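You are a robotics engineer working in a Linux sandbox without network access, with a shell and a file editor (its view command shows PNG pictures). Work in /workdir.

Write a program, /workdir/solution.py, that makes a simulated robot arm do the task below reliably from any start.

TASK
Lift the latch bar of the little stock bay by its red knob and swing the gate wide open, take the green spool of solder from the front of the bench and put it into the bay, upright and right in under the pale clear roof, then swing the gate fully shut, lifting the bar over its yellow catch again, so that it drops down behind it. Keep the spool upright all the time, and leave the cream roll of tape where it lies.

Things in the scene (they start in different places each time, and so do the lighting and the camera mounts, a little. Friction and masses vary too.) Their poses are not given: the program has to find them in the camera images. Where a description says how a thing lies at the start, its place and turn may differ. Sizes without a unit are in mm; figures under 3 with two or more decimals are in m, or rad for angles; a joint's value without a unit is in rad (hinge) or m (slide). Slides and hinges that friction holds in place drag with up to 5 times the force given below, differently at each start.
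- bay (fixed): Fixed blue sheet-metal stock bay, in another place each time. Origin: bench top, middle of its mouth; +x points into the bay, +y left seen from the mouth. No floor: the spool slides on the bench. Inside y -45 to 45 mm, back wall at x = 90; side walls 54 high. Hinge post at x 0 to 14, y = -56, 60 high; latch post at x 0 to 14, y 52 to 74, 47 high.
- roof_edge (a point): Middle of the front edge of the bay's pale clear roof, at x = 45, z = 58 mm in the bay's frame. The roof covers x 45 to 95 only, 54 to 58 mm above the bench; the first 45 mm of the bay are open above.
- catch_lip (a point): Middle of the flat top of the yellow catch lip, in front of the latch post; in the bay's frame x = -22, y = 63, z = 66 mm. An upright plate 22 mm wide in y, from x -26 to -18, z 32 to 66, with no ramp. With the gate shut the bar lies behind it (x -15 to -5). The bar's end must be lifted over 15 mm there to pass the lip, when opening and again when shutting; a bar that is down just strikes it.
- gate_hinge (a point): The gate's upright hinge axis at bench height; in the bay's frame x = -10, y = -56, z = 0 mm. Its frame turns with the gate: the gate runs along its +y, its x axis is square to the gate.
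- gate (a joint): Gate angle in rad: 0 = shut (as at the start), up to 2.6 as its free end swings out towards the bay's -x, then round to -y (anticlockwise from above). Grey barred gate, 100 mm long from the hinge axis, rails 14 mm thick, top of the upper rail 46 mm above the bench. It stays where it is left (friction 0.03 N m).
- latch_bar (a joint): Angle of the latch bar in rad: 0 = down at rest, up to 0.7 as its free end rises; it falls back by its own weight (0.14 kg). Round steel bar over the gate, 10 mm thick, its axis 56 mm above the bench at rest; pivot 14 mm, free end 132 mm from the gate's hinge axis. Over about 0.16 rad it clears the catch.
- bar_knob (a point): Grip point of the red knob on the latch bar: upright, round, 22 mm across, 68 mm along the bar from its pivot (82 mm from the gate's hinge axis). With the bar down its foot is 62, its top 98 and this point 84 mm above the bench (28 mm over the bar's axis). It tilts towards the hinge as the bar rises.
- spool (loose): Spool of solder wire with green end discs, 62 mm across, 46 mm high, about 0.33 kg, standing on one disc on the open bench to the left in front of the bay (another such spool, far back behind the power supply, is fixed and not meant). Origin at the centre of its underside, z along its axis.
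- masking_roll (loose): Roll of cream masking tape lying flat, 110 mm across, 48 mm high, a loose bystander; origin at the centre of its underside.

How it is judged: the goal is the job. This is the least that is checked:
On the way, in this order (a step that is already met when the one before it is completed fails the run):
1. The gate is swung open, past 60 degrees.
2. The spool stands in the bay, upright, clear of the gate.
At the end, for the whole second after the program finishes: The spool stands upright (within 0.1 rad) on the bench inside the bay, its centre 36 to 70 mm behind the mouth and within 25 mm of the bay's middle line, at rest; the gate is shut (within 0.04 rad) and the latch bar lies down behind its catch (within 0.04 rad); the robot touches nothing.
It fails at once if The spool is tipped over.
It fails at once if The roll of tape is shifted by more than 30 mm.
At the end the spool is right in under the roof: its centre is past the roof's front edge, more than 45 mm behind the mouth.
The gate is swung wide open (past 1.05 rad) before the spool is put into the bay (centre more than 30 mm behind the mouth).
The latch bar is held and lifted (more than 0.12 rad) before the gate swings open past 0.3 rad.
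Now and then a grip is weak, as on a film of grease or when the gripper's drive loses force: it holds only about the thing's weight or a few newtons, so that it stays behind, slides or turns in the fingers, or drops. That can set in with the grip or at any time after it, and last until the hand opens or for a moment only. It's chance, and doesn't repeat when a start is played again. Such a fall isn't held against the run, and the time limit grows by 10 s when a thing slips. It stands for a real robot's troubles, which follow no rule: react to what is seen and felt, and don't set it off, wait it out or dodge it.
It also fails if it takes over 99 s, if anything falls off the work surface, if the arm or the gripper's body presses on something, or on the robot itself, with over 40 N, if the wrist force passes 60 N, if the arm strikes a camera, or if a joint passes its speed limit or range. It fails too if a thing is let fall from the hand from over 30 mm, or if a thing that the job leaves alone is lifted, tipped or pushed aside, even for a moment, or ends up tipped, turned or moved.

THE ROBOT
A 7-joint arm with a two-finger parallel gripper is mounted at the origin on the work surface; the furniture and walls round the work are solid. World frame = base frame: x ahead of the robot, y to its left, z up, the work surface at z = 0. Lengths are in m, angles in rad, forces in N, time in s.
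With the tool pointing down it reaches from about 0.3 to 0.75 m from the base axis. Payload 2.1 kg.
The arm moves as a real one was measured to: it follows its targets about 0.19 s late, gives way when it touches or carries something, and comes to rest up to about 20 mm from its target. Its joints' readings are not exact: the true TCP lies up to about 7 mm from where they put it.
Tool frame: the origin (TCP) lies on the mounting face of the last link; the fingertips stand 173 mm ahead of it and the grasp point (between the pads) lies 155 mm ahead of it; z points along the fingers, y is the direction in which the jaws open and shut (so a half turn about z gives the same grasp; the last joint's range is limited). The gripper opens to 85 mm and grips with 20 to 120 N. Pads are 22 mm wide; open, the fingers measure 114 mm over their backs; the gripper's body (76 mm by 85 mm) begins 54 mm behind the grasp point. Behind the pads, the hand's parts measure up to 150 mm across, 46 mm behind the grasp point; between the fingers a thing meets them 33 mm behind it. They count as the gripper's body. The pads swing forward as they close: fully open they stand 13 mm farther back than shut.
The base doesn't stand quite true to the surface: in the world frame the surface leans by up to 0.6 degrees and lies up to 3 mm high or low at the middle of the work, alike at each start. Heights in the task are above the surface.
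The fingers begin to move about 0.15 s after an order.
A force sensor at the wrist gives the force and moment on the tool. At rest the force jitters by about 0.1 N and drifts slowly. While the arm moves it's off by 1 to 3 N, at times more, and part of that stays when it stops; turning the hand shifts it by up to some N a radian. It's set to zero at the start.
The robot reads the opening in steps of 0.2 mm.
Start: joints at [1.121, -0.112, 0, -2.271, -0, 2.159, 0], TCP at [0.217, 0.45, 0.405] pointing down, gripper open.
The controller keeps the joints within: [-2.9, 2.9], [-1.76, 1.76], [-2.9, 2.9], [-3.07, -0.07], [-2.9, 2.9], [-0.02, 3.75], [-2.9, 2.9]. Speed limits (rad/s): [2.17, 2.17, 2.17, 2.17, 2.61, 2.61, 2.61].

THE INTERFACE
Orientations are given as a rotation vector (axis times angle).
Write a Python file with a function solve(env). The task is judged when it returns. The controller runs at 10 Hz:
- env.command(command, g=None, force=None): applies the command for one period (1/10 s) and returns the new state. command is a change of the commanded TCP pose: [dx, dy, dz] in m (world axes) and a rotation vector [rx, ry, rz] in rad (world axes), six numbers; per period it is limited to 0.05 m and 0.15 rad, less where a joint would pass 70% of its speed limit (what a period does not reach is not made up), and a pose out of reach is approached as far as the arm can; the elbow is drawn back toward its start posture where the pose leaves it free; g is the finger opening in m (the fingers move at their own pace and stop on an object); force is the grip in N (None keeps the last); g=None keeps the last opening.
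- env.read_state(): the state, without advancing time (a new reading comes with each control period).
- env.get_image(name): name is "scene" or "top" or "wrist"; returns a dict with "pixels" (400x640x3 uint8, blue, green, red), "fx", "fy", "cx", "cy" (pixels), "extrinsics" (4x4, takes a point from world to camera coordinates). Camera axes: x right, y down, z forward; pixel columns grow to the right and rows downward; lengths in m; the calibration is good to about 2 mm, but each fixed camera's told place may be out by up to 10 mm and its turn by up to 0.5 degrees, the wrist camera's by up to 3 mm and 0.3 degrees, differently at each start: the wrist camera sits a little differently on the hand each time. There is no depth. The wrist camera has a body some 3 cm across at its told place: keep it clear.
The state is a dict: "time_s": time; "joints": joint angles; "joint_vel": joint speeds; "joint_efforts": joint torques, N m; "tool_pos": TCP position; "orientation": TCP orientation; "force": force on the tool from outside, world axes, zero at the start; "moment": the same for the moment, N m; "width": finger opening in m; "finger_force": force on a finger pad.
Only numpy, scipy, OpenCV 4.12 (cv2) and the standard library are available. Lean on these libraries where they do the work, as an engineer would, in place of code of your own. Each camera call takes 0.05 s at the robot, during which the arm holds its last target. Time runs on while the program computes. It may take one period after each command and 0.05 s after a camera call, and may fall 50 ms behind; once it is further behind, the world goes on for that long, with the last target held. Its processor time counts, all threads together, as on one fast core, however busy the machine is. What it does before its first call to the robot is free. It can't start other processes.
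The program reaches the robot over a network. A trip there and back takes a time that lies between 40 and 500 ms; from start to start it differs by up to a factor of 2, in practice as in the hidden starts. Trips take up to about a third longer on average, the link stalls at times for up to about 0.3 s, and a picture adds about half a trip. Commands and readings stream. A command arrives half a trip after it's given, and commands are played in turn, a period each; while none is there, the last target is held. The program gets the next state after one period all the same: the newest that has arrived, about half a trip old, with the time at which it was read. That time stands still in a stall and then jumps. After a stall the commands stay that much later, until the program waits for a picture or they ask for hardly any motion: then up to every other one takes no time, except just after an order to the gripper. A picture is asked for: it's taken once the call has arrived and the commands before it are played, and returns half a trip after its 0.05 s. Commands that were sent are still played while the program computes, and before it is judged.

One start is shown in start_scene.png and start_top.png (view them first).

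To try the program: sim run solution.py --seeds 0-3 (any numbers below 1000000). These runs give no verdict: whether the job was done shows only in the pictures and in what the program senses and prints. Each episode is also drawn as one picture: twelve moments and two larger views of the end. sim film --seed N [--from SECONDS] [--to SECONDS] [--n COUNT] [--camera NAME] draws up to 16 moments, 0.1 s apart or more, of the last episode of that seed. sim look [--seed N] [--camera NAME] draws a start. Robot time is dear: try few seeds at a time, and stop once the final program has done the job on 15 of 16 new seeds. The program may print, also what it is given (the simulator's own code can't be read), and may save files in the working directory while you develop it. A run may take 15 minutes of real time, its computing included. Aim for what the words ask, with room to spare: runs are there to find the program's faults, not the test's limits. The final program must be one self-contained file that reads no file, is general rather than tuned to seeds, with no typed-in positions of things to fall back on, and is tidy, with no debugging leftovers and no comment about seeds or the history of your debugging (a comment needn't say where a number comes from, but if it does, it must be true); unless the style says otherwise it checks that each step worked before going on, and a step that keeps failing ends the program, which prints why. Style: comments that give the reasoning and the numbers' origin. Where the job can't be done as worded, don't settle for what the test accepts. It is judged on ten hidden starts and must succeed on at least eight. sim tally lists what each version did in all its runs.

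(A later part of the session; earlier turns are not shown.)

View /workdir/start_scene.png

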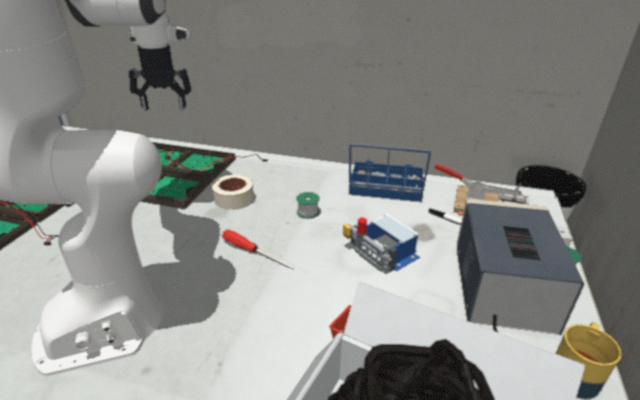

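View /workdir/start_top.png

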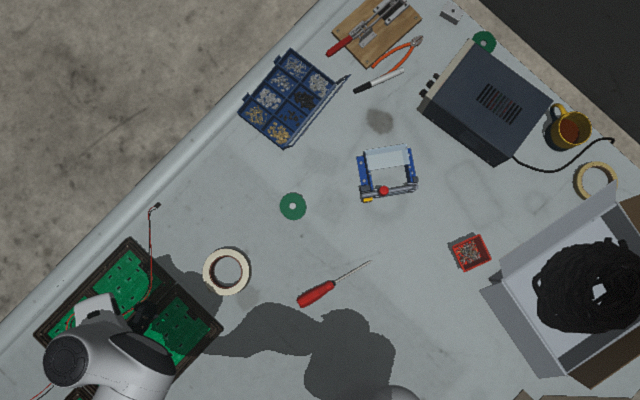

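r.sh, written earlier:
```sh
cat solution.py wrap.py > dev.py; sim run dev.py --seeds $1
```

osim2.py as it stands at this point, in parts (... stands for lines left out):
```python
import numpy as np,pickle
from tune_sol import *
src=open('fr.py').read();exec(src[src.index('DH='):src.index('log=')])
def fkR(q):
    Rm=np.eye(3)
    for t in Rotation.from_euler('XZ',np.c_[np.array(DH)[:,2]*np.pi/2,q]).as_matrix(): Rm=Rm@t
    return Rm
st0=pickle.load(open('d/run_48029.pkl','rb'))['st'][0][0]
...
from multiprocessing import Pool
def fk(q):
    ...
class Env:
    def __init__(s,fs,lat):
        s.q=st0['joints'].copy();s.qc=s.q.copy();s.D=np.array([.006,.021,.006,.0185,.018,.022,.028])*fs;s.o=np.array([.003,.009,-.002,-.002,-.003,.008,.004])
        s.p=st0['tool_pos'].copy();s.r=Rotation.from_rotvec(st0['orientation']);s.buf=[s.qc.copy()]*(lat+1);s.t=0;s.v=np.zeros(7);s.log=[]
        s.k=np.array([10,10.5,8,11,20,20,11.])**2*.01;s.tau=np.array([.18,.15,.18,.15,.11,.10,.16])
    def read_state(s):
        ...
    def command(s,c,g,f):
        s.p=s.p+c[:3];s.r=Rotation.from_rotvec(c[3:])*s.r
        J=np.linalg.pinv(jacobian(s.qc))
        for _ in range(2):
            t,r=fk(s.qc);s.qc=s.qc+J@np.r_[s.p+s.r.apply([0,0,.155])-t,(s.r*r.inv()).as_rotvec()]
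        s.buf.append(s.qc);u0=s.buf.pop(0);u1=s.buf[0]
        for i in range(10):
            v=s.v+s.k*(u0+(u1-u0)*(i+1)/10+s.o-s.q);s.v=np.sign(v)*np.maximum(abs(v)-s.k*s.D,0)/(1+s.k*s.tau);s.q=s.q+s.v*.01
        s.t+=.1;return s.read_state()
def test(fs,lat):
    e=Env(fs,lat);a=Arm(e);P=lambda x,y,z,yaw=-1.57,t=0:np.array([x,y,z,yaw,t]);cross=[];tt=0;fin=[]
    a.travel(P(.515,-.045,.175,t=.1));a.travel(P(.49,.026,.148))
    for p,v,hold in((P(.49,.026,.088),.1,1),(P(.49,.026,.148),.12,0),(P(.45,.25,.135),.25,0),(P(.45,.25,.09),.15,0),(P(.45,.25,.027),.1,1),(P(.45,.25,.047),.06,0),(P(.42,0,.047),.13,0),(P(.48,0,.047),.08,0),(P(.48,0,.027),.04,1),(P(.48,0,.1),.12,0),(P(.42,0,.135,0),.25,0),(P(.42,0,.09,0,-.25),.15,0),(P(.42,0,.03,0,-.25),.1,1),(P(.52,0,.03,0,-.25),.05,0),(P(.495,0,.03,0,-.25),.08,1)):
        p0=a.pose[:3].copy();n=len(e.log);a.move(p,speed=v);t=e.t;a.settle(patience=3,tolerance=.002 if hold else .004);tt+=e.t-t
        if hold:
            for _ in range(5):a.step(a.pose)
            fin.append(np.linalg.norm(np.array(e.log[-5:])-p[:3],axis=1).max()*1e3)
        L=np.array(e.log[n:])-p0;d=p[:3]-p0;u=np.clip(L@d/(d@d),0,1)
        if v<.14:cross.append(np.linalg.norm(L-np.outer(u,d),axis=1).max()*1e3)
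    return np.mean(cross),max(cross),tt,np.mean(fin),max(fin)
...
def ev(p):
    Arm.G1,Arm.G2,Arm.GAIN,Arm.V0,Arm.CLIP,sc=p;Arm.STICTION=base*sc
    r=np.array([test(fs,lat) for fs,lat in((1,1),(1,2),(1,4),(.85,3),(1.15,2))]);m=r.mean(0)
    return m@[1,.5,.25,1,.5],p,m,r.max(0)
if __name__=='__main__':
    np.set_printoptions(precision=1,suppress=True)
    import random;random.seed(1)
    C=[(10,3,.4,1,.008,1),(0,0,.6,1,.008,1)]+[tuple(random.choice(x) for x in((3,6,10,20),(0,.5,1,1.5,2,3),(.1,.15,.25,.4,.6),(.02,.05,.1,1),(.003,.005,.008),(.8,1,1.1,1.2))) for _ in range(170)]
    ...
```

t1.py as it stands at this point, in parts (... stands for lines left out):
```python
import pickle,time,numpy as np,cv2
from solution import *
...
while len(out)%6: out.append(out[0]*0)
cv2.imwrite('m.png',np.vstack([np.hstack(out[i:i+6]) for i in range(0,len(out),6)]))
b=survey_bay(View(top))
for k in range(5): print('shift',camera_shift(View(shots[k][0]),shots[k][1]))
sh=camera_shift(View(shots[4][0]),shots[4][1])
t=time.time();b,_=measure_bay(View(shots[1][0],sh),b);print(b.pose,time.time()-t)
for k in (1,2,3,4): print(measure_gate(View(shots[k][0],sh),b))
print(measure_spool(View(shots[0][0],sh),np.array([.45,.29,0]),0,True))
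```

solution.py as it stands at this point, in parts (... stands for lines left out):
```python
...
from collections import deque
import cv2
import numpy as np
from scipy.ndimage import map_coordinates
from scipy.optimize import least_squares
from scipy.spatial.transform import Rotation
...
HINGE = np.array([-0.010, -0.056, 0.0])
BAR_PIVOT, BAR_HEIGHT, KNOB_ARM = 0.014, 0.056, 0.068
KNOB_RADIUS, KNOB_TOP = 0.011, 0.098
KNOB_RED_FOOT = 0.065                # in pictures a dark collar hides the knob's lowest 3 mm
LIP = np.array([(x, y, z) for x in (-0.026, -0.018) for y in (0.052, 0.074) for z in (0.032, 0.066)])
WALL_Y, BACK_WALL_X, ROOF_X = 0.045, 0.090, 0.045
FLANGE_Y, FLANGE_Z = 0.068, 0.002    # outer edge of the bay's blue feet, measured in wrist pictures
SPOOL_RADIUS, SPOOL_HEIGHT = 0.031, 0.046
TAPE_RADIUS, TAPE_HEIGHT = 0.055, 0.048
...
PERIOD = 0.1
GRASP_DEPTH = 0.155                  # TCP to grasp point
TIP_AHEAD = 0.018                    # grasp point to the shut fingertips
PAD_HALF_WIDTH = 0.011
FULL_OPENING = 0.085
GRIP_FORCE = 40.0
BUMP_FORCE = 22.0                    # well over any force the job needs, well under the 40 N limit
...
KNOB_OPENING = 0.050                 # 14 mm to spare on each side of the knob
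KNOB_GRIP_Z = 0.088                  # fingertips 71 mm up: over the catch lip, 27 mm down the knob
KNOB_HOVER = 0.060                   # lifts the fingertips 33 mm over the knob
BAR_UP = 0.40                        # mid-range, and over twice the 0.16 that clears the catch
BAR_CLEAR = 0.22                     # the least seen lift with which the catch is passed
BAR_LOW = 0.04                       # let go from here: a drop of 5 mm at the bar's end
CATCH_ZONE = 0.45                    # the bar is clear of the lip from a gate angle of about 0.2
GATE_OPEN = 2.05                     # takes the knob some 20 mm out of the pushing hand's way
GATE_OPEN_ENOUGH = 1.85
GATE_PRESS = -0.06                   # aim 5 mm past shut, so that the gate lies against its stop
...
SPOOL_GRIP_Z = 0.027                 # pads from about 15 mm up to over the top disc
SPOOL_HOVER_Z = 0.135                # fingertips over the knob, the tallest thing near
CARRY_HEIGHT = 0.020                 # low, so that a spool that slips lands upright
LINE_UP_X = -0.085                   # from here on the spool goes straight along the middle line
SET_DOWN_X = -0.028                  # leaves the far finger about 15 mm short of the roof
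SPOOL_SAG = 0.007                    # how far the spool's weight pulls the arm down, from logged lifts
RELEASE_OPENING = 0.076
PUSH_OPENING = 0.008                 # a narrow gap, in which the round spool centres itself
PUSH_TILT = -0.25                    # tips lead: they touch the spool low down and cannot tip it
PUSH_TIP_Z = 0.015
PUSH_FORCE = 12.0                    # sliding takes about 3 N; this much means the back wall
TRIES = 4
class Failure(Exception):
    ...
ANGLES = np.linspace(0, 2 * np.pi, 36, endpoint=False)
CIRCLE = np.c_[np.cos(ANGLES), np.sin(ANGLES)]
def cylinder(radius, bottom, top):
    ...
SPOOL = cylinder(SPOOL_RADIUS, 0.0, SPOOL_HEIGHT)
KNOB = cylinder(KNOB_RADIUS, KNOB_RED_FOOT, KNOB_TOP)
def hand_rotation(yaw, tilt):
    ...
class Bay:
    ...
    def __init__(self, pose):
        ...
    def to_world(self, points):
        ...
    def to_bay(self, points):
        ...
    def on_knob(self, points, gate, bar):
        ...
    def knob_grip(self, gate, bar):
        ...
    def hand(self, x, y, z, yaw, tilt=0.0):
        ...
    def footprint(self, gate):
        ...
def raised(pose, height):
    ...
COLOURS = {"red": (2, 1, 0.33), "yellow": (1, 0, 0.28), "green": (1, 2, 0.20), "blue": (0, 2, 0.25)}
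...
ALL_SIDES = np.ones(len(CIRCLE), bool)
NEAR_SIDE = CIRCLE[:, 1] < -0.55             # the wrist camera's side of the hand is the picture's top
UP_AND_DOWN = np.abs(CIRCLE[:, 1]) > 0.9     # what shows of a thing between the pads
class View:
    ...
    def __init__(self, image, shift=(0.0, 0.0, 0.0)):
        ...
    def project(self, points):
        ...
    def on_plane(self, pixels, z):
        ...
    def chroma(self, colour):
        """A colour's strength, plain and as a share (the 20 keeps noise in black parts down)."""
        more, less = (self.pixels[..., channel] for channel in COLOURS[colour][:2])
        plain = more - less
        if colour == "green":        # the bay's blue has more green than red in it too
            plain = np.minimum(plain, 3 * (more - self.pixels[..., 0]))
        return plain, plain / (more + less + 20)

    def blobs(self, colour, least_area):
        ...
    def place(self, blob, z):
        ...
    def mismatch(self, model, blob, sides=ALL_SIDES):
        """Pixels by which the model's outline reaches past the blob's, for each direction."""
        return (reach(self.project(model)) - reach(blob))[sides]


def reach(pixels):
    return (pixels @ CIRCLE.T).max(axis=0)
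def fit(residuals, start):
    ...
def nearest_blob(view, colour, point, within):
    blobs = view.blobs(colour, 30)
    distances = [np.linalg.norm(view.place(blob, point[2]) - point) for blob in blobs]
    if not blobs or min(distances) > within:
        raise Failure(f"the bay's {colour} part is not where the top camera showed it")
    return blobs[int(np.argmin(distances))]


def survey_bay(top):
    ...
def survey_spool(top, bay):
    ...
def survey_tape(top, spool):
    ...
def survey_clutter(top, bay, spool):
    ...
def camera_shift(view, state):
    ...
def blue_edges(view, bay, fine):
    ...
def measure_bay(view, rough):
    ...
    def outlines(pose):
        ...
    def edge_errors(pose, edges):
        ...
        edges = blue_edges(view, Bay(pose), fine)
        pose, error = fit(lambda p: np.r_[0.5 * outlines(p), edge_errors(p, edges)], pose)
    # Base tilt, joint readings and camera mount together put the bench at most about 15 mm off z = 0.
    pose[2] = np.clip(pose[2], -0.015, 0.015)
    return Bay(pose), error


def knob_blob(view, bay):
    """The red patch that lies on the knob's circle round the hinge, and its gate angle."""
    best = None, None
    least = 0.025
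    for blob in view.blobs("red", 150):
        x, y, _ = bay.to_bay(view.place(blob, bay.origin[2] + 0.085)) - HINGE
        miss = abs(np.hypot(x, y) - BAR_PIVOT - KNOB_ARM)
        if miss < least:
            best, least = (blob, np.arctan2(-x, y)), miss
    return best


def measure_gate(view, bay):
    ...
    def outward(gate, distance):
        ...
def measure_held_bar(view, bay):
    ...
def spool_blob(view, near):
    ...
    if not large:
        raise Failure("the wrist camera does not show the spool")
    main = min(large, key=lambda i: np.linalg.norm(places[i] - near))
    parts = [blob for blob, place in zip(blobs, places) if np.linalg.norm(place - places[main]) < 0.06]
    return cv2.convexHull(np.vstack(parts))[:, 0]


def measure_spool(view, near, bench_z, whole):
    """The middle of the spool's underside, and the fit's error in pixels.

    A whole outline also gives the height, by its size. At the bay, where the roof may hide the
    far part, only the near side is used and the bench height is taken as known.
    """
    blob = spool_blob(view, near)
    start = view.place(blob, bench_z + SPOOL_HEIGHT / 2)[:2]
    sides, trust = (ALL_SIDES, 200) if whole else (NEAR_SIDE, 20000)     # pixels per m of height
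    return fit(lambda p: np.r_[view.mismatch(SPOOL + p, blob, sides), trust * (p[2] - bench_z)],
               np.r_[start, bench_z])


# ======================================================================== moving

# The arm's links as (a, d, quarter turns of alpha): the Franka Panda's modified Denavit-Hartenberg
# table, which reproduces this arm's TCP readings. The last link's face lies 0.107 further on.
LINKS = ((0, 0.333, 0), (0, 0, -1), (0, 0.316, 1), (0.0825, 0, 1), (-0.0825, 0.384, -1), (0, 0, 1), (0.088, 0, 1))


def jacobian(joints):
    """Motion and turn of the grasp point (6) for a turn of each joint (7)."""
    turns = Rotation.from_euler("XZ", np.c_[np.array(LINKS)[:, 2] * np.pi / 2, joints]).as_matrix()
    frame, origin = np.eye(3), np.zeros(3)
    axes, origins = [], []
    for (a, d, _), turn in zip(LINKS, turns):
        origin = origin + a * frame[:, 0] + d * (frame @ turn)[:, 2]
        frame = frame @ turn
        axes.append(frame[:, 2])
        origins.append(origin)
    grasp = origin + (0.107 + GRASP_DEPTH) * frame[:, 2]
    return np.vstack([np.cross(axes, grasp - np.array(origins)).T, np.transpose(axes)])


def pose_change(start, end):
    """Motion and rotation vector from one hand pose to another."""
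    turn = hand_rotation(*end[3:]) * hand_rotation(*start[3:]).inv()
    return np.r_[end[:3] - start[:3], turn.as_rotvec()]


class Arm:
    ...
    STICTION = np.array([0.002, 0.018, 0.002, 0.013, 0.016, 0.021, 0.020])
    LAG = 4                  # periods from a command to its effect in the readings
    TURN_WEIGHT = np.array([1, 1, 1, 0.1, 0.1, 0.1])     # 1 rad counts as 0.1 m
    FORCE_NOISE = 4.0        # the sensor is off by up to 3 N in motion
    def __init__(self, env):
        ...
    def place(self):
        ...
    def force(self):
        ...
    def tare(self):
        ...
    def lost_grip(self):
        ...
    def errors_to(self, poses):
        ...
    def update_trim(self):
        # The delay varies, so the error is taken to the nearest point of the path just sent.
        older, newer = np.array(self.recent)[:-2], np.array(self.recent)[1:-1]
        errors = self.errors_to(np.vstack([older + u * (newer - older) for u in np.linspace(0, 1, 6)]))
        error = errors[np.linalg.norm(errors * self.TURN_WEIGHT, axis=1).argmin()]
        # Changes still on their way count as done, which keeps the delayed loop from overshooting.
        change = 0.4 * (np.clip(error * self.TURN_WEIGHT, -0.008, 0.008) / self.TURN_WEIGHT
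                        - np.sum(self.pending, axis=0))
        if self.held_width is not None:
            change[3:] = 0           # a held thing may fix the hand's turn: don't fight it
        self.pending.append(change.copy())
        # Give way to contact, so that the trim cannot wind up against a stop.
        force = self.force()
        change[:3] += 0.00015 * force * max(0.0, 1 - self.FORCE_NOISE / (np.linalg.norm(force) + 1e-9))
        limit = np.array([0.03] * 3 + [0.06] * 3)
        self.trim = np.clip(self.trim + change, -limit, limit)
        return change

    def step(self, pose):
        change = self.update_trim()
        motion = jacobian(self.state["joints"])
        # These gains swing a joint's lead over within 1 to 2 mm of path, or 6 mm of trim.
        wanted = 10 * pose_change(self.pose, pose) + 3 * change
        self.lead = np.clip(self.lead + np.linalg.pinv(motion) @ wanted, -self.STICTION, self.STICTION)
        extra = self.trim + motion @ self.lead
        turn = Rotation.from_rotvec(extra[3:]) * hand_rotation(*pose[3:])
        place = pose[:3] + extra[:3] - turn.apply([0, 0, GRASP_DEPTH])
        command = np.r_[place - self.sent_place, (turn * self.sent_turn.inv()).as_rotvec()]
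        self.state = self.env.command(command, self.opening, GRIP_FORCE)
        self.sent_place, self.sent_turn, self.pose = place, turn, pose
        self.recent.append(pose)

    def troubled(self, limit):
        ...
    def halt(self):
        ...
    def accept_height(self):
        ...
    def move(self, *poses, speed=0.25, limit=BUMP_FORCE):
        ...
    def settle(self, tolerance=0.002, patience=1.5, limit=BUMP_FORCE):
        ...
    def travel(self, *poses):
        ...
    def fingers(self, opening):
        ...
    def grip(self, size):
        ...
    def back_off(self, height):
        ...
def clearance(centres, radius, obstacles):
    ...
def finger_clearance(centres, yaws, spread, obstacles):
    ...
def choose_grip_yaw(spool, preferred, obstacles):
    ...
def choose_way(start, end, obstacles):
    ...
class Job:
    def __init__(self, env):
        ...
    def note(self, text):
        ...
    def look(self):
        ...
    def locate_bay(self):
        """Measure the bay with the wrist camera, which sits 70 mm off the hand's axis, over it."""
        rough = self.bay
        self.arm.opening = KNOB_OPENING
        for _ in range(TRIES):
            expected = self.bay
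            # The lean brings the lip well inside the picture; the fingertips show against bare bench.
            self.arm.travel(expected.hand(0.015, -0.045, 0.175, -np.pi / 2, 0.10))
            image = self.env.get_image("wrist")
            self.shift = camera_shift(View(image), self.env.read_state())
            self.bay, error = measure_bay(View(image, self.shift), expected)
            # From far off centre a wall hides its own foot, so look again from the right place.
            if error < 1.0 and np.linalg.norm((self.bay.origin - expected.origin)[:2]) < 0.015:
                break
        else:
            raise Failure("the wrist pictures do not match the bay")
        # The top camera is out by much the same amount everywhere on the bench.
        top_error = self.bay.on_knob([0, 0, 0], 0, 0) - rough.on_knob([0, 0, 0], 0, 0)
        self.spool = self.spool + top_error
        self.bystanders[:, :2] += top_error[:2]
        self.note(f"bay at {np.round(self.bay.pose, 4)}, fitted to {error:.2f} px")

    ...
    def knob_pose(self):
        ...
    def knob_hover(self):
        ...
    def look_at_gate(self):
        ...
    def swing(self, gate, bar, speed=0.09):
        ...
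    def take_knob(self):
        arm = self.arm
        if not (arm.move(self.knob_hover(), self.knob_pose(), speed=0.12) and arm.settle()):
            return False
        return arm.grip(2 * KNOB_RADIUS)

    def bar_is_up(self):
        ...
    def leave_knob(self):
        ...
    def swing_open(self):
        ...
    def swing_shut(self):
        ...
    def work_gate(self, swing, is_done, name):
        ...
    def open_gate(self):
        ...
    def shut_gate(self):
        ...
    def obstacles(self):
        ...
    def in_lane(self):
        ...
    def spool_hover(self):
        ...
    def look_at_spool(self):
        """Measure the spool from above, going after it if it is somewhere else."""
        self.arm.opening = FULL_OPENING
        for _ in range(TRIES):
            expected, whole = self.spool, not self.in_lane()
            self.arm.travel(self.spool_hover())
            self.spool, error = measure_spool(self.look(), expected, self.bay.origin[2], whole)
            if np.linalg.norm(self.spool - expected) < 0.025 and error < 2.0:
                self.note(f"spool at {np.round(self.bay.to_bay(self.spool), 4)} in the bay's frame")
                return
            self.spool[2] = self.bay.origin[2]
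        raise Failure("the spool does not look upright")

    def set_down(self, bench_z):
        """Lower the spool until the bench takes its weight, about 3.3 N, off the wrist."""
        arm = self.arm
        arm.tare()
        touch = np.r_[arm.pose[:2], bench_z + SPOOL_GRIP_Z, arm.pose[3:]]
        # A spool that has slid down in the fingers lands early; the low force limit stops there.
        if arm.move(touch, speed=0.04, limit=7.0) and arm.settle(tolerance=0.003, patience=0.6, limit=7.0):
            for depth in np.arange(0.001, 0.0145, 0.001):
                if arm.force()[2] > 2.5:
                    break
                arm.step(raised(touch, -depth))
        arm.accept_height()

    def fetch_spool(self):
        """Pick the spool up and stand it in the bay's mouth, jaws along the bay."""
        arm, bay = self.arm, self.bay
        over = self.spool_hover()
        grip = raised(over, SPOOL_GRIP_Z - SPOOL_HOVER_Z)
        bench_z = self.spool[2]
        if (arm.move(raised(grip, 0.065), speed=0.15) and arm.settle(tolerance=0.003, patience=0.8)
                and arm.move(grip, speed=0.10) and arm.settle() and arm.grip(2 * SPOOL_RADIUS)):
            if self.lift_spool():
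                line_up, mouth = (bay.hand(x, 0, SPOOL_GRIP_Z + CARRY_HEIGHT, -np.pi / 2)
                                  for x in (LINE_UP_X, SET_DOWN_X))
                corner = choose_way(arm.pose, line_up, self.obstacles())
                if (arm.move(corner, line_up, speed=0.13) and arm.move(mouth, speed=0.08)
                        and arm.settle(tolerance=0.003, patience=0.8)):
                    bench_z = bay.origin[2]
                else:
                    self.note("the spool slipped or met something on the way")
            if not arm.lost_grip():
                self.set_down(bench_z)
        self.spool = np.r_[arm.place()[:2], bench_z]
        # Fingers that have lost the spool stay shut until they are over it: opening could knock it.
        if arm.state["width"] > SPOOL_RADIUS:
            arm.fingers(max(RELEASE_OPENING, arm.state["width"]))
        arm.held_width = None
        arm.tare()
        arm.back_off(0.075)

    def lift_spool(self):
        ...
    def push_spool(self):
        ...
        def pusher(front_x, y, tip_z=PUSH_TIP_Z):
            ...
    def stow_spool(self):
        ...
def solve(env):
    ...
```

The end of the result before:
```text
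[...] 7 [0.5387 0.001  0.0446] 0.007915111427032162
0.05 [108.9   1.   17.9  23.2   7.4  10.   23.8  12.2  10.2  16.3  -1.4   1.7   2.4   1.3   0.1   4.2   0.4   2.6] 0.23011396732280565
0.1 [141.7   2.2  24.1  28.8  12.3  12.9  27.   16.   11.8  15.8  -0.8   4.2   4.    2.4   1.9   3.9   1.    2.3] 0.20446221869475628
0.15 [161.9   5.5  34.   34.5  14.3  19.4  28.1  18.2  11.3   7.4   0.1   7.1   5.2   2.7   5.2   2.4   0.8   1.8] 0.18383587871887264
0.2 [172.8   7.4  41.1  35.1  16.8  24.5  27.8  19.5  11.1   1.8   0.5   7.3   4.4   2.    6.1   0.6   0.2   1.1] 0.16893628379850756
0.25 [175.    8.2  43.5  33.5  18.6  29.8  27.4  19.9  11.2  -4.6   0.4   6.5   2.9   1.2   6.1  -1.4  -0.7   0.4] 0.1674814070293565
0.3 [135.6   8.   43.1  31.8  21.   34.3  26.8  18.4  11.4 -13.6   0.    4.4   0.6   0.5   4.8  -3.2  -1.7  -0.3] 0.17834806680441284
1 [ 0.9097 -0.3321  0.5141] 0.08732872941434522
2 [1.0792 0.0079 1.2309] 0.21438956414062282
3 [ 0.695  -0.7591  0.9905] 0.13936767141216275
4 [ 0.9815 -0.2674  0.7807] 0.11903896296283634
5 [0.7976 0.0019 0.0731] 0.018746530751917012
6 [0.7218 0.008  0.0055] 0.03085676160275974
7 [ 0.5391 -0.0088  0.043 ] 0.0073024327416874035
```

```bash
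cd /workdir; cat > fit7.py <<'E'
import pickle,numpy as np
from solution import *
np.set_printoptions(precision=2,suppress=True,linewidth=220)
top,shots,log=pickle.load(open('d/probe.pkl','rb'))
n=len(log);idx=[n-1-8*i for i in range(13)][::-1]
def Jf(q,r):
    J=jacobian(q).copy();J[:3]-=np.cross(J[3:].T,r.apply([0,0,.155])).T;return J
prev=None
for k in idx:
    cp,cr,s=log[k];r=Rotation.from_rotvec(s['orientation']);J=Jf(s['joints'],r)
    e=np.r_[cp-s['tool_pos'],(Rotation.from_rotvec(cr)*r.inv()).as_rotvec()];tau=np.mean([log[k-i][2]['joint_efforts'] for i in range(2)],0)
    if prev is not None:
        de=e-prev[0];dq=np.linalg.pinv(J)@de
        print(de*1e3,'dtau',(tau-prev[1])[[1,3,5]],'Kq',(np.array([40,30,50,25,35,25,10])*dq)[[1,3,5]],'Kx400',(J[:3].T@de[:3]*400)[[1,3,5]],'Kr15',(J[3:].T@de[3:]*15)[[1,3,5]],'dq',(s['joints']-prev[2])[[1,3,5]]*1e3)
    prev=e,tau,s['joints']
E
python3 fit7.py
```

```text
[ 2.51  0.01 -0.55 -0.08  1.4  -0.02] dtau [0.31 0.48 0.02] Kq [ 0.23  0.22 -0.06] Kx400 [0.07 0.27 0.09] Kr15 [ 0.02 -0.02 -0.02] dq [-0.01  1.39  0.01]
[ 1.4  -0.01 -1.8  -0.02  4.55 -0.07] dtau [ 0.57  0.04 -0.1 ] Kq [ 0.23  0.14 -0.06] Kx400 [ 0.34 -0.09 -0.  ] Kr15 [ 0.07 -0.07 -0.07] dq [0.01 4.56 0.  ]
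[ 1.46 -0.01 -1.76  0.01  4.41 -0.07] dtau [ 0.55  0.07 -0.13] Kq [ 0.23  0.14 -0.06] Kx400 [ 0.33 -0.08  0.  ] Kr15 [ 0.07 -0.07 -0.07] dq [-0.01  4.41 -0.01]
[-3.    0.01 -0.    0.   -0.    0.06] dtau [-0.2  -0.65 -0.07] Kq [-0.23 -0.26  0.06] Kx400 [ 0.04 -0.42 -0.13] Kr15 [-0.  0.  0.] dq [ 0.    0.01 -0.  ]
[-3.    0.    0.   -0.    0.    0.06] dtau [-0.19 -0.69 -0.06] Kq [-0.23 -0.26  0.06] Kx400 [ 0.04 -0.42 -0.13] Kr15 [ 0. -0. -0.] dq [-0. -0.  0.]
[-2.5   0.01  0.58 -0.   -1.44  0.06] dtau [-0.33 -0.44 -0.  ] Kq [-0.23 -0.22  0.06] Kx400 [-0.08 -0.26 -0.09] Kr15 [-0.02  0.02  0.02] dq [-0.   -1.45  0.  ]
[ 0.01  0.22 -0.   -0.1  -0.05  0.15] dtau [ 0.01 -0.01 -0.01] Kq [0. 0. 0.] Kx400 [-0.  0.  0.] Kr15 [-0.  0.  0.] dq [-0.01  0.   -0.  ]
[ 0.02  0.61  0.01 -0.07 -0.06  0.47] dtau [-0.   -0.01 -0.01] Kq [0. 0. 0.] Kx400 [-0.    0.01  0.  ] Kr15 [-0.  0.  0.] dq [ 0.01  0.01 -0.  ]
[ 0.04  0.68  0.01 -0.06 -0.07  0.5 ] dtau [ 0.01  0.02 -0.01] Kq [0. 0. 0.] Kx400 [-0.    0.01  0.  ] Kr15 [-0.  0.  0.] dq [ 0.   -0.01 -0.  ]
[-0.01 -0.01  2.99 -0.01  0.03  0.  ] dtau [-0.77  0.54 -0.08] Kq [-0.18  0.04 -0.19] Kx400 [-0.6   0.48  0.1 ] Kr15 [ 0. -0. -0.] dq [-0.01  0.01  0.01]
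[-0.16 -0.01  0.7  -0.1   4.61 -0.04] dtau [ 0.02  0.12 -0.24] Kq [-0.04  0.04 -0.19] Kx400 [-0.14  0.09  0.02] Kr15 [ 0.07 -0.07 -0.07] dq [-4.63 -0.01 -0.  ]
[-0.04 -0.    0.25 -0.14  4.37 -0.01] dtau [ 0.1   0.12 -0.19] Kq [-0.    0.05 -0.16] Kx400 [-0.05  0.03  0.01] Kr15 [ 0.07 -0.07 -0.07] dq [-5.77  0.01 -1.4 ]
```

```bash
cd /workdir; cp tune_sol.py old_sol.py; python3 - <<'E'
s=open('tune_sol.py').read()
def rep(a,b):
    global s
    assert s.count(a)==1,(s.count(a),a); s=s.replace(a,b)
rep("    STICTION = np.array([0.004, 0.018, 0.004, 0.015, 0.015, 0.018, 0.022])\n","    STICTION = np.array([0.95, 1.15, 0.65, 0.95, 0.79, 0.72, 0.54])\n")
rep('''        self.lead = np.clip(self.lead + np.linalg.pinv(motion) @ wanted, -self.STICTION, self.STICTION)
        extra = self.trim + motion @ self.lead
''','''        face = motion.copy()
        face[:3] -= np.cross(motion[3:].T, hand_rotation(*pose[3:]).apply([0, 0, GRASP_DEPTH])).T
        K = np.diag([40, 30, 50, 25, 35, 25, 10]) + face.T @ np.diag([400] * 3 + [15] * 3) @ face
        self.lead = np.clip(self.lead + np.diag(K) * (np.linalg.pinv(motion) @ wanted), -self.STICTION, self.STICTION)
        extra = self.trim + motion @ np.linalg.solve(K, self.lead)
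''')
open('tune_sol.py','w').write(s)
o=open('osim2.py').read()
o=o.replace("from tune_sol import *","import os\nif os.environ.get('OLD'): from old_sol import *\nelse: from tune_sol import *")
o=o.replace("s.D=np.array([.006,.021,.006,.0185,.018,.022,.028])*fs;s.o=np.array([.003,.009,-.002,-.002,-.003,.008,.004])","s.D=np.array([.95,1.15,.65,.95,.79,.72,.54])*fs;s.o=np.array([.1,.7,0,-.4,0,.15,0])")
a=o.index("        for i in range(10):");b=o.index("        s.t+=.1")
o=o[:a]+'''        J=jacobian(s.q);J[:3]-=np.cross(J[3:].T,fk(s.q)[1].apply([0,0,.155])).T
        K=np.diag([40,30,50,25,35,25,10])+J.T@np.diag([400]*3+[15]*3)@J;Dm=np.diag([4,6,5,5,3,2,1])+J.T@np.diag([37]*3+[2]*3)@J
        M=np.diag([.3,.7,.3,.15,.05,.03,.045])+3*J[:3].T@J[:3];dt=.02;A=M/dt+Dm+K*dt;dg=np.diag(A)
        for i in range(5):
            b=M@s.v/dt+K@(u0+(u1-u0)*(i+1)/5-s.q)+s.o;v=s.v.copy()
            for _ in range(4):
                for j in range(7):
                    x=b[j]-A[j]@v+dg[j]*v[j];v[j]=(x-s.D[j] if x>s.D[j] else x+s.D[j] if x<-s.D[j] else 0)/dg[j]
            s.v=v;s.q=s.q+v*dt
'''+o[b:]
o=o.replace("    return np.mean(cross),max","    if os.environ.get('V'): print(np.round(cross,1),np.round(fin,1),tt)\n    return np.mean(cross),max")
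o=o.replace("((1,1),(1,2),(1,4),(.85,3),(1.15,2))","((1,1),(1,2),(1,4),(.85,2),(1.15,2))")
open('osim3.py','w').write(o)
E
export OMP_NUM_THREADS=1 OPENBLAS_NUM_THREADS=1
OLD=1 V=1 python3 -c "
from osim3 import *
print(ev((10,3,.4,1,.008,1)));print(ev((0,0,.6,1,.008,0)))"; V=1 python3 -c "
from osim3 import *
print(ev((10,2,.4,.05,.005,.9)))"
```

```text
[10.1 11.6  6.4  1.8  8.1  1.9  2.5  2.6  7.4  2.6  3.3] [3.4 1.1 2.1 2.9 1.7] 9.500000000000068
[12.3  9.8  7.3  3.2  9.7  2.8  3.6  2.4  9.7  3.3  3.6] [1.3 4.1 1.1 3.8 1.5] 10.500000000000075
[13.4 16.4 14.6  4.6  8.6  2.4  5.8  4.3 18.8  3.8  3.8] [6.6 4.2 2.8 7.9 1.5] 20.000000000000156
[14.3  8.7 10.5  1.7  6.9  2.9  3.3  2.  10.5  3.1  4.1] [6.5 4.5 1.2 2.4 1.8] 10.900000000000077
[11.9 10.1  5.9  4.5  7.7  2.2  3.3  4.5  9.5  4.3  3.4] [1.9 6.3 2.3 4.1 1.6] 10.50000000000008
(np.float64(22.414716599239014), (10, 3, 0.4, 1, 0.008, 1), array([ 6.50390052, 13.77268385, 12.28      ,  3.14090707,  5.62713417]), array([ 8.76639036, 18.77547502, 20.        ,  4.62051356,  7.9157064 ]))
[4.5 8.4 3.5 6.2 4.5 7.9 3.8 8.9 7.6 2.2 8.3] [1.6 1.9 1.8 1.4 1.2] 11.800000000000074
[ 6.3  9.6  4.   7.4  4.4  8.6  3.9 10.3  4.3  3.7  8.8] [1.8 2.  2.  2.4 2.2] 13.10000000000008
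[ 9.3  7.2  4.8  8.2  5.4  8.1  4.  11.6  3.4  4.   9.2] [2.6 2.2 3.6 1.8 3.1] 17.500000000000142
[5.3 8.3 3.6 6.9 3.4 7.5 3.7 9.  5.7 3.9 7.9] [1.4 2.  1.5 2.  2.1] 11.900000000000079
[ 6.9 10.7  4.5  6.6  3.6  9.6  4.2 11.6  4.   3.9  9.3] [1.8 0.7 2.1 2.  1.7] 13.200000000000097
(np.float64(18.0966330548766), (0, 0, 0.6, 1, 0.008, 0), array([ 6.40383594, 10.26540567, 13.5       ,  1.95946921,  2.45125014]), array([ 6.83760471, 11.63096932, 17.5       ,  2.66539669,  3.63045217]))
[2.8 3.3 2.4 1.9 3.2 2.8 2.1 3.4 7.3 0.9 2.5] [2.8 0.7 1.2 0.5 1.4] 4.000000000000023
[2.9 3.5 3.3 2.  3.3 2.9 2.2 3.4 8.8 1.2 2.5] [2.6 1.4 1.  1.5 1.5] 5.300000000000026
[3.9 2.9 4.5 4.4 3.4 3.  2.  3.9 8.7 2.  2.5] [1.8 4.5 0.9 1.7 1. ] 11.60000000000009
[3.2 4.2 2.8 1.5 3.5 2.3 1.1 1.9 8.4 2.  1.5] [2.8 1.6 1.1 1.5 1.2] 5.1000000000000245
[2.7 4.3 3.6 2.8 3.9 3.7 3.2 4.5 8.6 1.2 3.8] [2.5 1.3 1.5 0.7 1.4] 7.200000000000051
(np.float64(12.322950865101568), (10, 2, 0.4, 0.05, 0.005, 0.9), array([3.35389878, 8.35280578, 6.64      , 1.61075254, 3.0437933 ]), array([ 3.85485425,  8.77084429, 11.6       ,  1.99177286,  4.51284844]))
```

```bash
cd /workdir; export OMP_NUM_THREADS=1 OPENBLAS_NUM_THREADS=1; sed -i 's/(.8,1,1.1,1.2))) for _ in range(170)/(.8,.9,1.))) for _ in range(220)/' osim3.py; time python3 osim3.py
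```

```text
12.4 (10, 3, 0.4, 1, 0.008, 1) [3.2 8.5 6.6 1.9 2.7] [ 3.5 10.  10.9  2.4  3.6]
18.1 (0, 0, 0.6, 1, 0.008, 1) [ 6.4 10.3 13.5  2.   2.5] [ 6.8 11.6 17.5  2.7  3.6]
10.1 (3, 3, 0.6, 1, 0.008, 0.9) [2.9 5.1 6.9 1.8 2.3] [ 3.4  9.  10.8  2.   2.8]
10.7 (3, 3, 0.6, 0.1, 0.003, 0.8) [3.2 6.  6.9 1.6 2.3] [ 3.8  8.  10.3  1.9  2.6]
10.9 (3, 3, 0.6, 0.1, 0.003, 0.9) [3.  6.7 6.3 1.7 2.4] [3.4 8.  9.9 1.9 2.7]
11.4 (3, 3, 0.6, 0.05, 0.005, 0.8) [3.5 6.1 6.7 1.8 2.9] [ 4.   7.1 10.5  2.   3.4]
11.4 (6, 3, 0.6, 0.1, 0.005, 1.0) [3.1 7.4 6.7 1.7 2.5] [ 3.8 11.3 10.8  2.5  3.5]
11.7 (3, 2, 0.1, 0.1, 0.008, 1.0) [3.2 6.9 6.9 1.8 3.1] [ 3.4  8.2 11.7  2.1  3.6]
11.7 (6, 3, 0.15, 0.02, 0.003, 0.9) [3.3 8.1 6.9 1.6 2.3] [ 3.7  9.  10.7  2.   2.9]
11.7 (3, 1.5, 0.1, 0.1, 0.008, 1.0) [3.2 6.7 7.1 1.8 3. ] [ 3.5  8.2 11.9  2.2  3.8]
11.7 (3, 1.5, 0.1, 0.1, 0.005, 1.0) [3.2 6.7 7.1 1.8 3. ] [ 3.5  8.2 11.8  2.2  3.8]
11.7 (20, 2, 0.15, 0.02, 0.008, 0.9) [3.2 8.3 6.8 1.6 2.2] [ 3.6  9.3 10.9  2.1  3.4]
11.8 (3, 3, 0.1, 0.1, 0.005, 0.9) [3.3 7.3 6.6 1.7 2.8] [ 3.8  8.1 11.2  2.1  3.3]
11.8 (3, 2, 0.25, 0.05, 0.003, 1.0) [3.2 6.9 6.5 1.8 3.4] [ 3.5  8.  11.6  2.3  4.5]
11.8 (3, 1.5, 0.25, 0.05, 0.008, 0.8) [3.6 6.8 6.8 1.7 2.7] [ 3.9  7.6 11.5  2.1  3.3]
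11.8 (3, 1.5, 0.15, 0.1, 0.008, 0.8) [3.7 6.7 7.3 1.7 2.6] [ 4.1  7.8 12.2  1.9  2.9]
11.9 (6, 3, 0.4, 0.1, 0.003, 0.8) [3.6 7.8 7.  1.5 2.3] [ 4.2  8.4 11.   1.8  2.8]
11.9 (10, 1.5, 0.4, 0.1, 0.005, 0.8) [3.6 7.7 6.9 1.5 2.5] [ 4.3  8.3 10.7  1.9  3.9]

real	2m4.067s
user	8m7.081s
sys	0m0.112s
```

```bash
cd /workdir; python3 - <<'E'
s=open('solution.py').read()
def rep(a,b):
    global s
    assert s.count(a)==1,(s.count(a),a); s=s.replace(a,b)
a=s.index("def pose_change(");b=s.index("    LAG = 4 ")
s=s[:a]+'''def stiffness(joints):
    """Joint torques per joint error: springs on each joint and on the last link's face.

    The constants match the torques that the arm reports for small steps of its target at rest.
    """
    face = jacobian(joints, 0.0)
    return np.diag([40, 30, 50, 25, 35, 25, 10]) + face.T @ np.diag([400] * 3 + [15] * 3) @ face


def pose_change(start, end):
    """Motion and rotation vector from one hand pose to another."""
    turn = hand_rotation(*end[3:]) * hand_rotation(*start[3:]).inv()
    return np.r_[end[:3] - start[:3], turn.as_rotvec()]


class Arm:
    """Moves the grasp point along paths.

    A joint sticks until its spring outpulls its friction, which throws the hand up to 15 mm off
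    line when it turns back. So the target leads by what it takes to put that torque on each joint,
    in the direction it is to move, and a slower feedback trim takes out what remains.
    """

    # 90% of the friction torques (N m) found in logged moves: leading by too much makes it hunt.
    FRICTION = 0.9 * np.array([0.95, 1.15, 0.65, 0.95, 0.79, 0.72, 0.54])
'''+s[b:]
rep('''def jacobian(joints):
    """Motion and turn of the grasp point (6) for a turn of each joint (7)."""''','''def jacobian(joints, depth=GRASP_DEPTH):
    """Motion and turn (6) of a point `depth` ahead of the TCP, for a turn of each joint (7)."""''')
rep("grasp = origin + (0.107 + GRASP_DEPTH) * frame[:, 2]","point = origin + (0.107 + depth) * frame[:, 2]")
rep("np.cross(axes, grasp - ","np.cross(axes, point - ")
a=s.index('        motion = jacobian(self.state["joints"])');b=s.index("        turn = Rotation.from_rotvec(extra[3:])")
s=s[:a]+'''        motion, springs = jacobian(self.state["joints"]), stiffness(self.state["joints"])
        wanted = np.linalg.pinv(motion) @ (pose_change(self.pose, pose) + change)
        # The gains, 3 here and 0.5 for the trim, did well on a model of the arm with varied delay.
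        self.lead = np.clip(self.lead + 3 * np.diag(springs) * wanted, -self.FRICTION, self.FRICTION)
        extra = self.trim + motion @ np.linalg.solve(springs, self.lead)
'''+s[b:]
rep("0.4 * (np.clip(error * self.TURN_WEIGHT, -0.008, 0.008)","0.5 * (np.clip(error * self.TURN_WEIGHT, -0.005, 0.005)")
rep('''        if colour == "green":        # the bay's blue has more green than red in it too
            plain = np.minimum(plain, 3 * (more - self.pixels[..., 0]))
''','''        if colour in ("green", "blue"):      # both have little red: the stronger channel decides
            plain = np.minimum(plain, 3 * (more - self.pixels[..., 1 - COLOURS[colour][0]]))
''')
open('solution.py','w').write(s)
E
cat > gm.py <<'E'
import pickle,sys,numpy as np
import solution as S
from solution import *
np.set_printoptions(precision=2,suppress=True,linewidth=200)
oc=View.chroma
for gam in (1,1.5,2.2):
    def ch(self,c):
        sh=oc(self,c)[1];p=self.pixels;self.pixels=255*(p/255)**gam;pl=oc(self,c)[0];self.pixels=p;return pl,sh
    View.chroma=ch
    for f in sys.argv[1:]:
        log=pickle.load(open(f,'rb'));b=Bay(log['bay']);I=log['img'][1:]
        n,im,st=I[1] if I[1][2]['finger_force']<5 else I[0]
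        sh=camera_shift(View(im),st);v=View(im,sh);B,err=measure_bay(v,b);e=blue_edges(v,B,True)
        P=B.to_bay(v.on_plane(e[:,:2],B.pose[2]+e[:,3:]))
        k=nearest_blob(v,'red',B.on_knob([0,0,.085],0,0),.04);l=nearest_blob(v,'yellow',B.to_world(LIP.mean(0)),.04)
        sp=[x for x in I if b.to_bay(x[2]['tool_pos'])[1]>.1][0];v2=View(sp[1],sh);near=sp[2]['tool_pos']*[1,1,0]
        print(gam,f,B.pose*1e3,np.array([np.median(P[e[:,2]==y,1])*1e3 for y in np.unique(e[:,2])]),'knob %.2f lip %.2f'%(v.mismatch(B.on_knob(KNOB,0,0),k).mean(),v.mismatch(B.to_world(LIP),l).mean()),'spool z %.1f'%(1e3*measure_spool(v2,near,B.pose[2],True)[0][2]))
E
python3 gm.py d/run_*.pkl
```

```text
1 d/run_26825.pkl [496.37 -75.96  -2.57 140.28] [-68.   -45.37  44.88  68.06] knob 1.32 lip 2.97 spool z -9.3
1 d/run_48029.pkl [ 499.44  -26.77   -2.04 -132.83] [-67.88 -45.87  45.56  68.  ] knob 1.21 lip 2.46 spool z -0.8
1.5 d/run_26825.pkl [496.36 -75.97  -2.21 139.87] [-68.25 -45.    44.75  68.19] knob 1.39 lip 3.00 spool z -9.0
1.5 d/run_48029.pkl [ 499.38  -26.7    -2.2  -133.65] [-68.19 -45.    45.06  68.13] knob 1.32 lip 2.34 spool z 0.5
2.2 d/run_26825.pkl [496.4  -75.95  -1.73 140.26] [-68.44 -44.75  44.5   68.25] knob 1.47 lip 3.03 spool z -8.7
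2.2 d/run_48029.pkl [ 499.43  -26.74   -1.86 -133.09] [-68.38 -44.56  44.63  68.38] knob 1.43 lip 2.21 spool z 2.0
```

```bash
cd /workdir; python3 - <<'E'
s=open('solution.py').read()
def rep(a,b):
    global s
    assert s.count(a)==1,(s.count(a),a); s=s.replace(a,b)
rep('''        """Pixels by which the model's outline reaches past the blob's, for each direction."""
        return (reach(self.project(model)) - reach(blob))[sides]
''','''        """Pixels by which the model's outline reaches past the blob's, for each direction."""
        errors = (reach(self.project(model)) - reach(blob))[sides]
        if sides.all():      # rounded edges and the lighting shrink a blob evenly, by up to 3 px
            errors -= np.clip(errors.mean(), -1.0, 3.0)
        return errors
''')
a=s.index("def measure_spool(");b=s.index("# ======================================================================== moving")
s=s[:a]+'''def measure_spool(view, near, sides):
    """The middle of the spool's underside, at the height of `near`, and the fit's error in pixels."""
    blob = spool_blob(view, near)
    start = view.place(blob, near[2] + SPOOL_HEIGHT / 2)[:2]
    place, error = fit(lambda p: view.mismatch(SPOOL + [*p, near[2]], blob, sides), start)
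    return np.r_[place, near[2]], error


'''+s[b:]
rep('''            expected, whole = self.spool, not self.in_lane()
''','''            # In the bay the roof hides the far part of the spool.
            expected, sides = self.spool, NEAR_SIDE if self.in_lane() else ALL_SIDES
''')
rep("expected, self.bay.origin[2], whole)","expected, sides)")
rep("            self.spool[2] = self.bay.origin[2]\n","")
rep("np.round(self.bay.to_bay(self.spool), 4)} in the bay's frame","np.round(self.bay.to_bay(self.spool)[:2], 4)} in the bay, fitted to {error:.2f} px")
rep("    def set_down(self, bench_z):","    def set_down(self):")
rep("bench_z + SPOOL_GRIP_Z, arm.pose[3:]","self.bay.origin[2] + SPOOL_GRIP_Z, arm.pose[3:]")
rep("        bench_z = self.spool[2]\n","")
rep('''                if (arm.move(corner, line_up, speed=0.13) and arm.move(mouth, speed=0.08)
                        and arm.settle(tolerance=0.003, patience=0.8)):
                    bench_z = bay.origin[2]
                else:
''','''                if not (arm.move(corner, line_up, speed=0.13) and arm.move(mouth, speed=0.08)
                        and arm.settle(tolerance=0.003, patience=0.8)):
''')
rep("self.set_down(bench_z)","self.set_down()")
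rep("np.r_[arm.place()[:2], bench_z]","np.r_[arm.place()[:2], bay.origin[2]]")
rep('''def knob_blob(''','''def recentre_bay(view, bay):
    """The bay, slid over the bench so that its shut gate's knob is just where this view shows it."""
    knob = nearest_blob(view, "red", bay.on_knob([0, 0, 0.085], 0, 0), 0.015)
    (x, y), _ = fit(lambda p: view.mismatch(bay.on_knob(KNOB, 0, 0) + [*p, 0], knob), [0.0, 0.0])
    return Bay(bay.pose + [x, y, 0, 0])


def knob_blob(''')
rep("is not where the top camera showed it","is not where the last picture showed it")
rep('''        # The top camera is out by much''','''        # The latch is checked from over the knob at the end; looking from there now, when it is
        # known to be shut, makes the arm's and the camera's errors cancel in that check.
        self.arm.travel(self.knob_hover())
        self.bay = recentre_bay(self.look(), self.bay)
        # The top camera is out by much''')
rep("if not (arm.move(self.knob_hover(), self.knob_pose(), speed=0.12) and arm.settle()):","if not (arm.move(raised(self.knob_pose(), 0.035), self.knob_pose(), speed=0.10) and arm.settle()):")
open('solution.py','w').write(s)
t=open('t1.py').read().replace("0]),0,True)","0]),ALL_SIDES)");open('t1.py','w').write(t)
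E
python3 t1.py | tail -2;  cp m.png m2.png; rm d/run_*; sh r.sh 1-3
```

View /workdir/m2.png

```text
(np.float64(-0.013045616430751196), np.float64(-0.09998673853067666), array([0., 0., 0., 0., 0.]))
(array([0.4494, 0.2923, 0.    ]), np.float64(0.11250748695348456))
seed 1: ran (54.93 s, 0.18 s of it while the program computed)
  peaks (forces smoothed over 0.04 s; joint_speed as a share of its limit): {'wrist_N': 10.62, 'joint_speed': 0.61}
  printed:
      6.9 s  bay at [ 0.4991 -0.0746 -0.0018  0.1403], fitted to 0.20 px
    shift [-1.7  2.8  0. ] tape [0.35438994 0.28450193 0.055     ] 60 spool [ 0.43238994  0.06850193 -0.0018057 ]
     10.3 s  bar lifted to 0.33
     15.3 s  gate at 2.034, bar at 0.000
     19.0 s  spool at [-0.0454  0.1527] in the bay, fitted to 0.26 px
     24.3 s  spool lifted; it moved 0.4 px in the hand
     32.0 s  spool at [-0.0267 -0.0011] in the bay, fitted to 0.12 px
     41.6 s  spool at [ 0.0605 -0.0051] in the bay, fitted to 0.10 px
     43.3 s  gate at 2.033, bar at 0.000
     48.0 s  bar lifted to 0.37
     53.2 s  gate at 0.001, bar at -0.031
     53.2 s  done: the spool is under the roof and the gate is latched
    d/run_26825.pkl
seed 2: ran (54.82 s, 0.2 s of it while the program computed)
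  peaks (forces smoothed over 0.04 s; joint_speed as a share of its limit): {'wrist_N': 13.92, 'joint_speed': 0.67}
  printed:
      5.8 s  bay at [ 0.5611  0.0327 -0.0013 -0.1159], fitted to 0.26 px
    shift [1.1 5.9 0. ] tape [0.34894437 0.34428735 0.055     ] 102 spool [ 0.49094437  0.29228735 -0.00133341]
      9.4 s  bar lifted to 0.39
     14.3 s  gate at 2.074, bar at 0.000
     17.1 s  spool at [-0.0968  0.2539] in the bay, fitted to 0.22 px
     21.8 s  spool lifted; it moved 0.5 px in the hand
     31.4 s  spool at [-0.0265 -0.0037] in the bay, fitted to 0.11 px
     41.4 s  spool at [ 0.0587 -0.0069] in the bay, fitted to 0.08 px
     43.1 s  gate at 2.072, bar at 0.000
     47.7 s  bar lifted to 0.36
     53.2 s  gate at -0.001, bar at 0.001
     53.2 s  done: the spool is under the roof and the gate is latched
    d/run_40286.pkl
seed 3: ran (49.49 s, 0.14 s of it while the program computed)
  peaks (forces smoothed over 0.04 s; joint_speed as a share of its limit): {'wrist_N': 9.6, 'joint_speed': 0.61}
  printed:
      5.9 s  bay at [ 5.783e-01 -4.290e-02  1.000e-04  3.090e-02], fitted to 0.23 px
    shift [0.6 1.7 0. ] tape [0.39869747 0.31309633 0.055     ] 93 spool [5.36697465e-01 1.07096332e-01 7.55617333e-05]
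      9.2 s  bar lifted to 0.37
     13.8 s  gate at 2.058, bar at 0.000
     16.5 s  spool at [-0.033   0.1516] in the bay, fitted to 0.16 px
     21.0 s  spool lifted; it moved 0.3 px in the hand
     29.1 s  spool at [-0.0264  0.0005] in the bay, fitted to 0.12 px
     37.3 s  spool at [ 0.0604 -0.0053] in the bay, fitted to 0.06 px
     38.9 s  gate at 2.055, bar at 0.000
     42.9 s  bar lifted to 0.39
     47.9 s  gate at -0.002, bar at 0.002
     47.9 s  done: the spool is under the roof and the gate is latched
    d/run_45758.pkl
seed 1 drawn, picture: /workdir/pics/film_8_1.png
seed 2 drawn, picture: /workdir/pics/film_8_2.png
seed 3 drawn, picture: /workdir/pics/film_8_3.png
3 run
```

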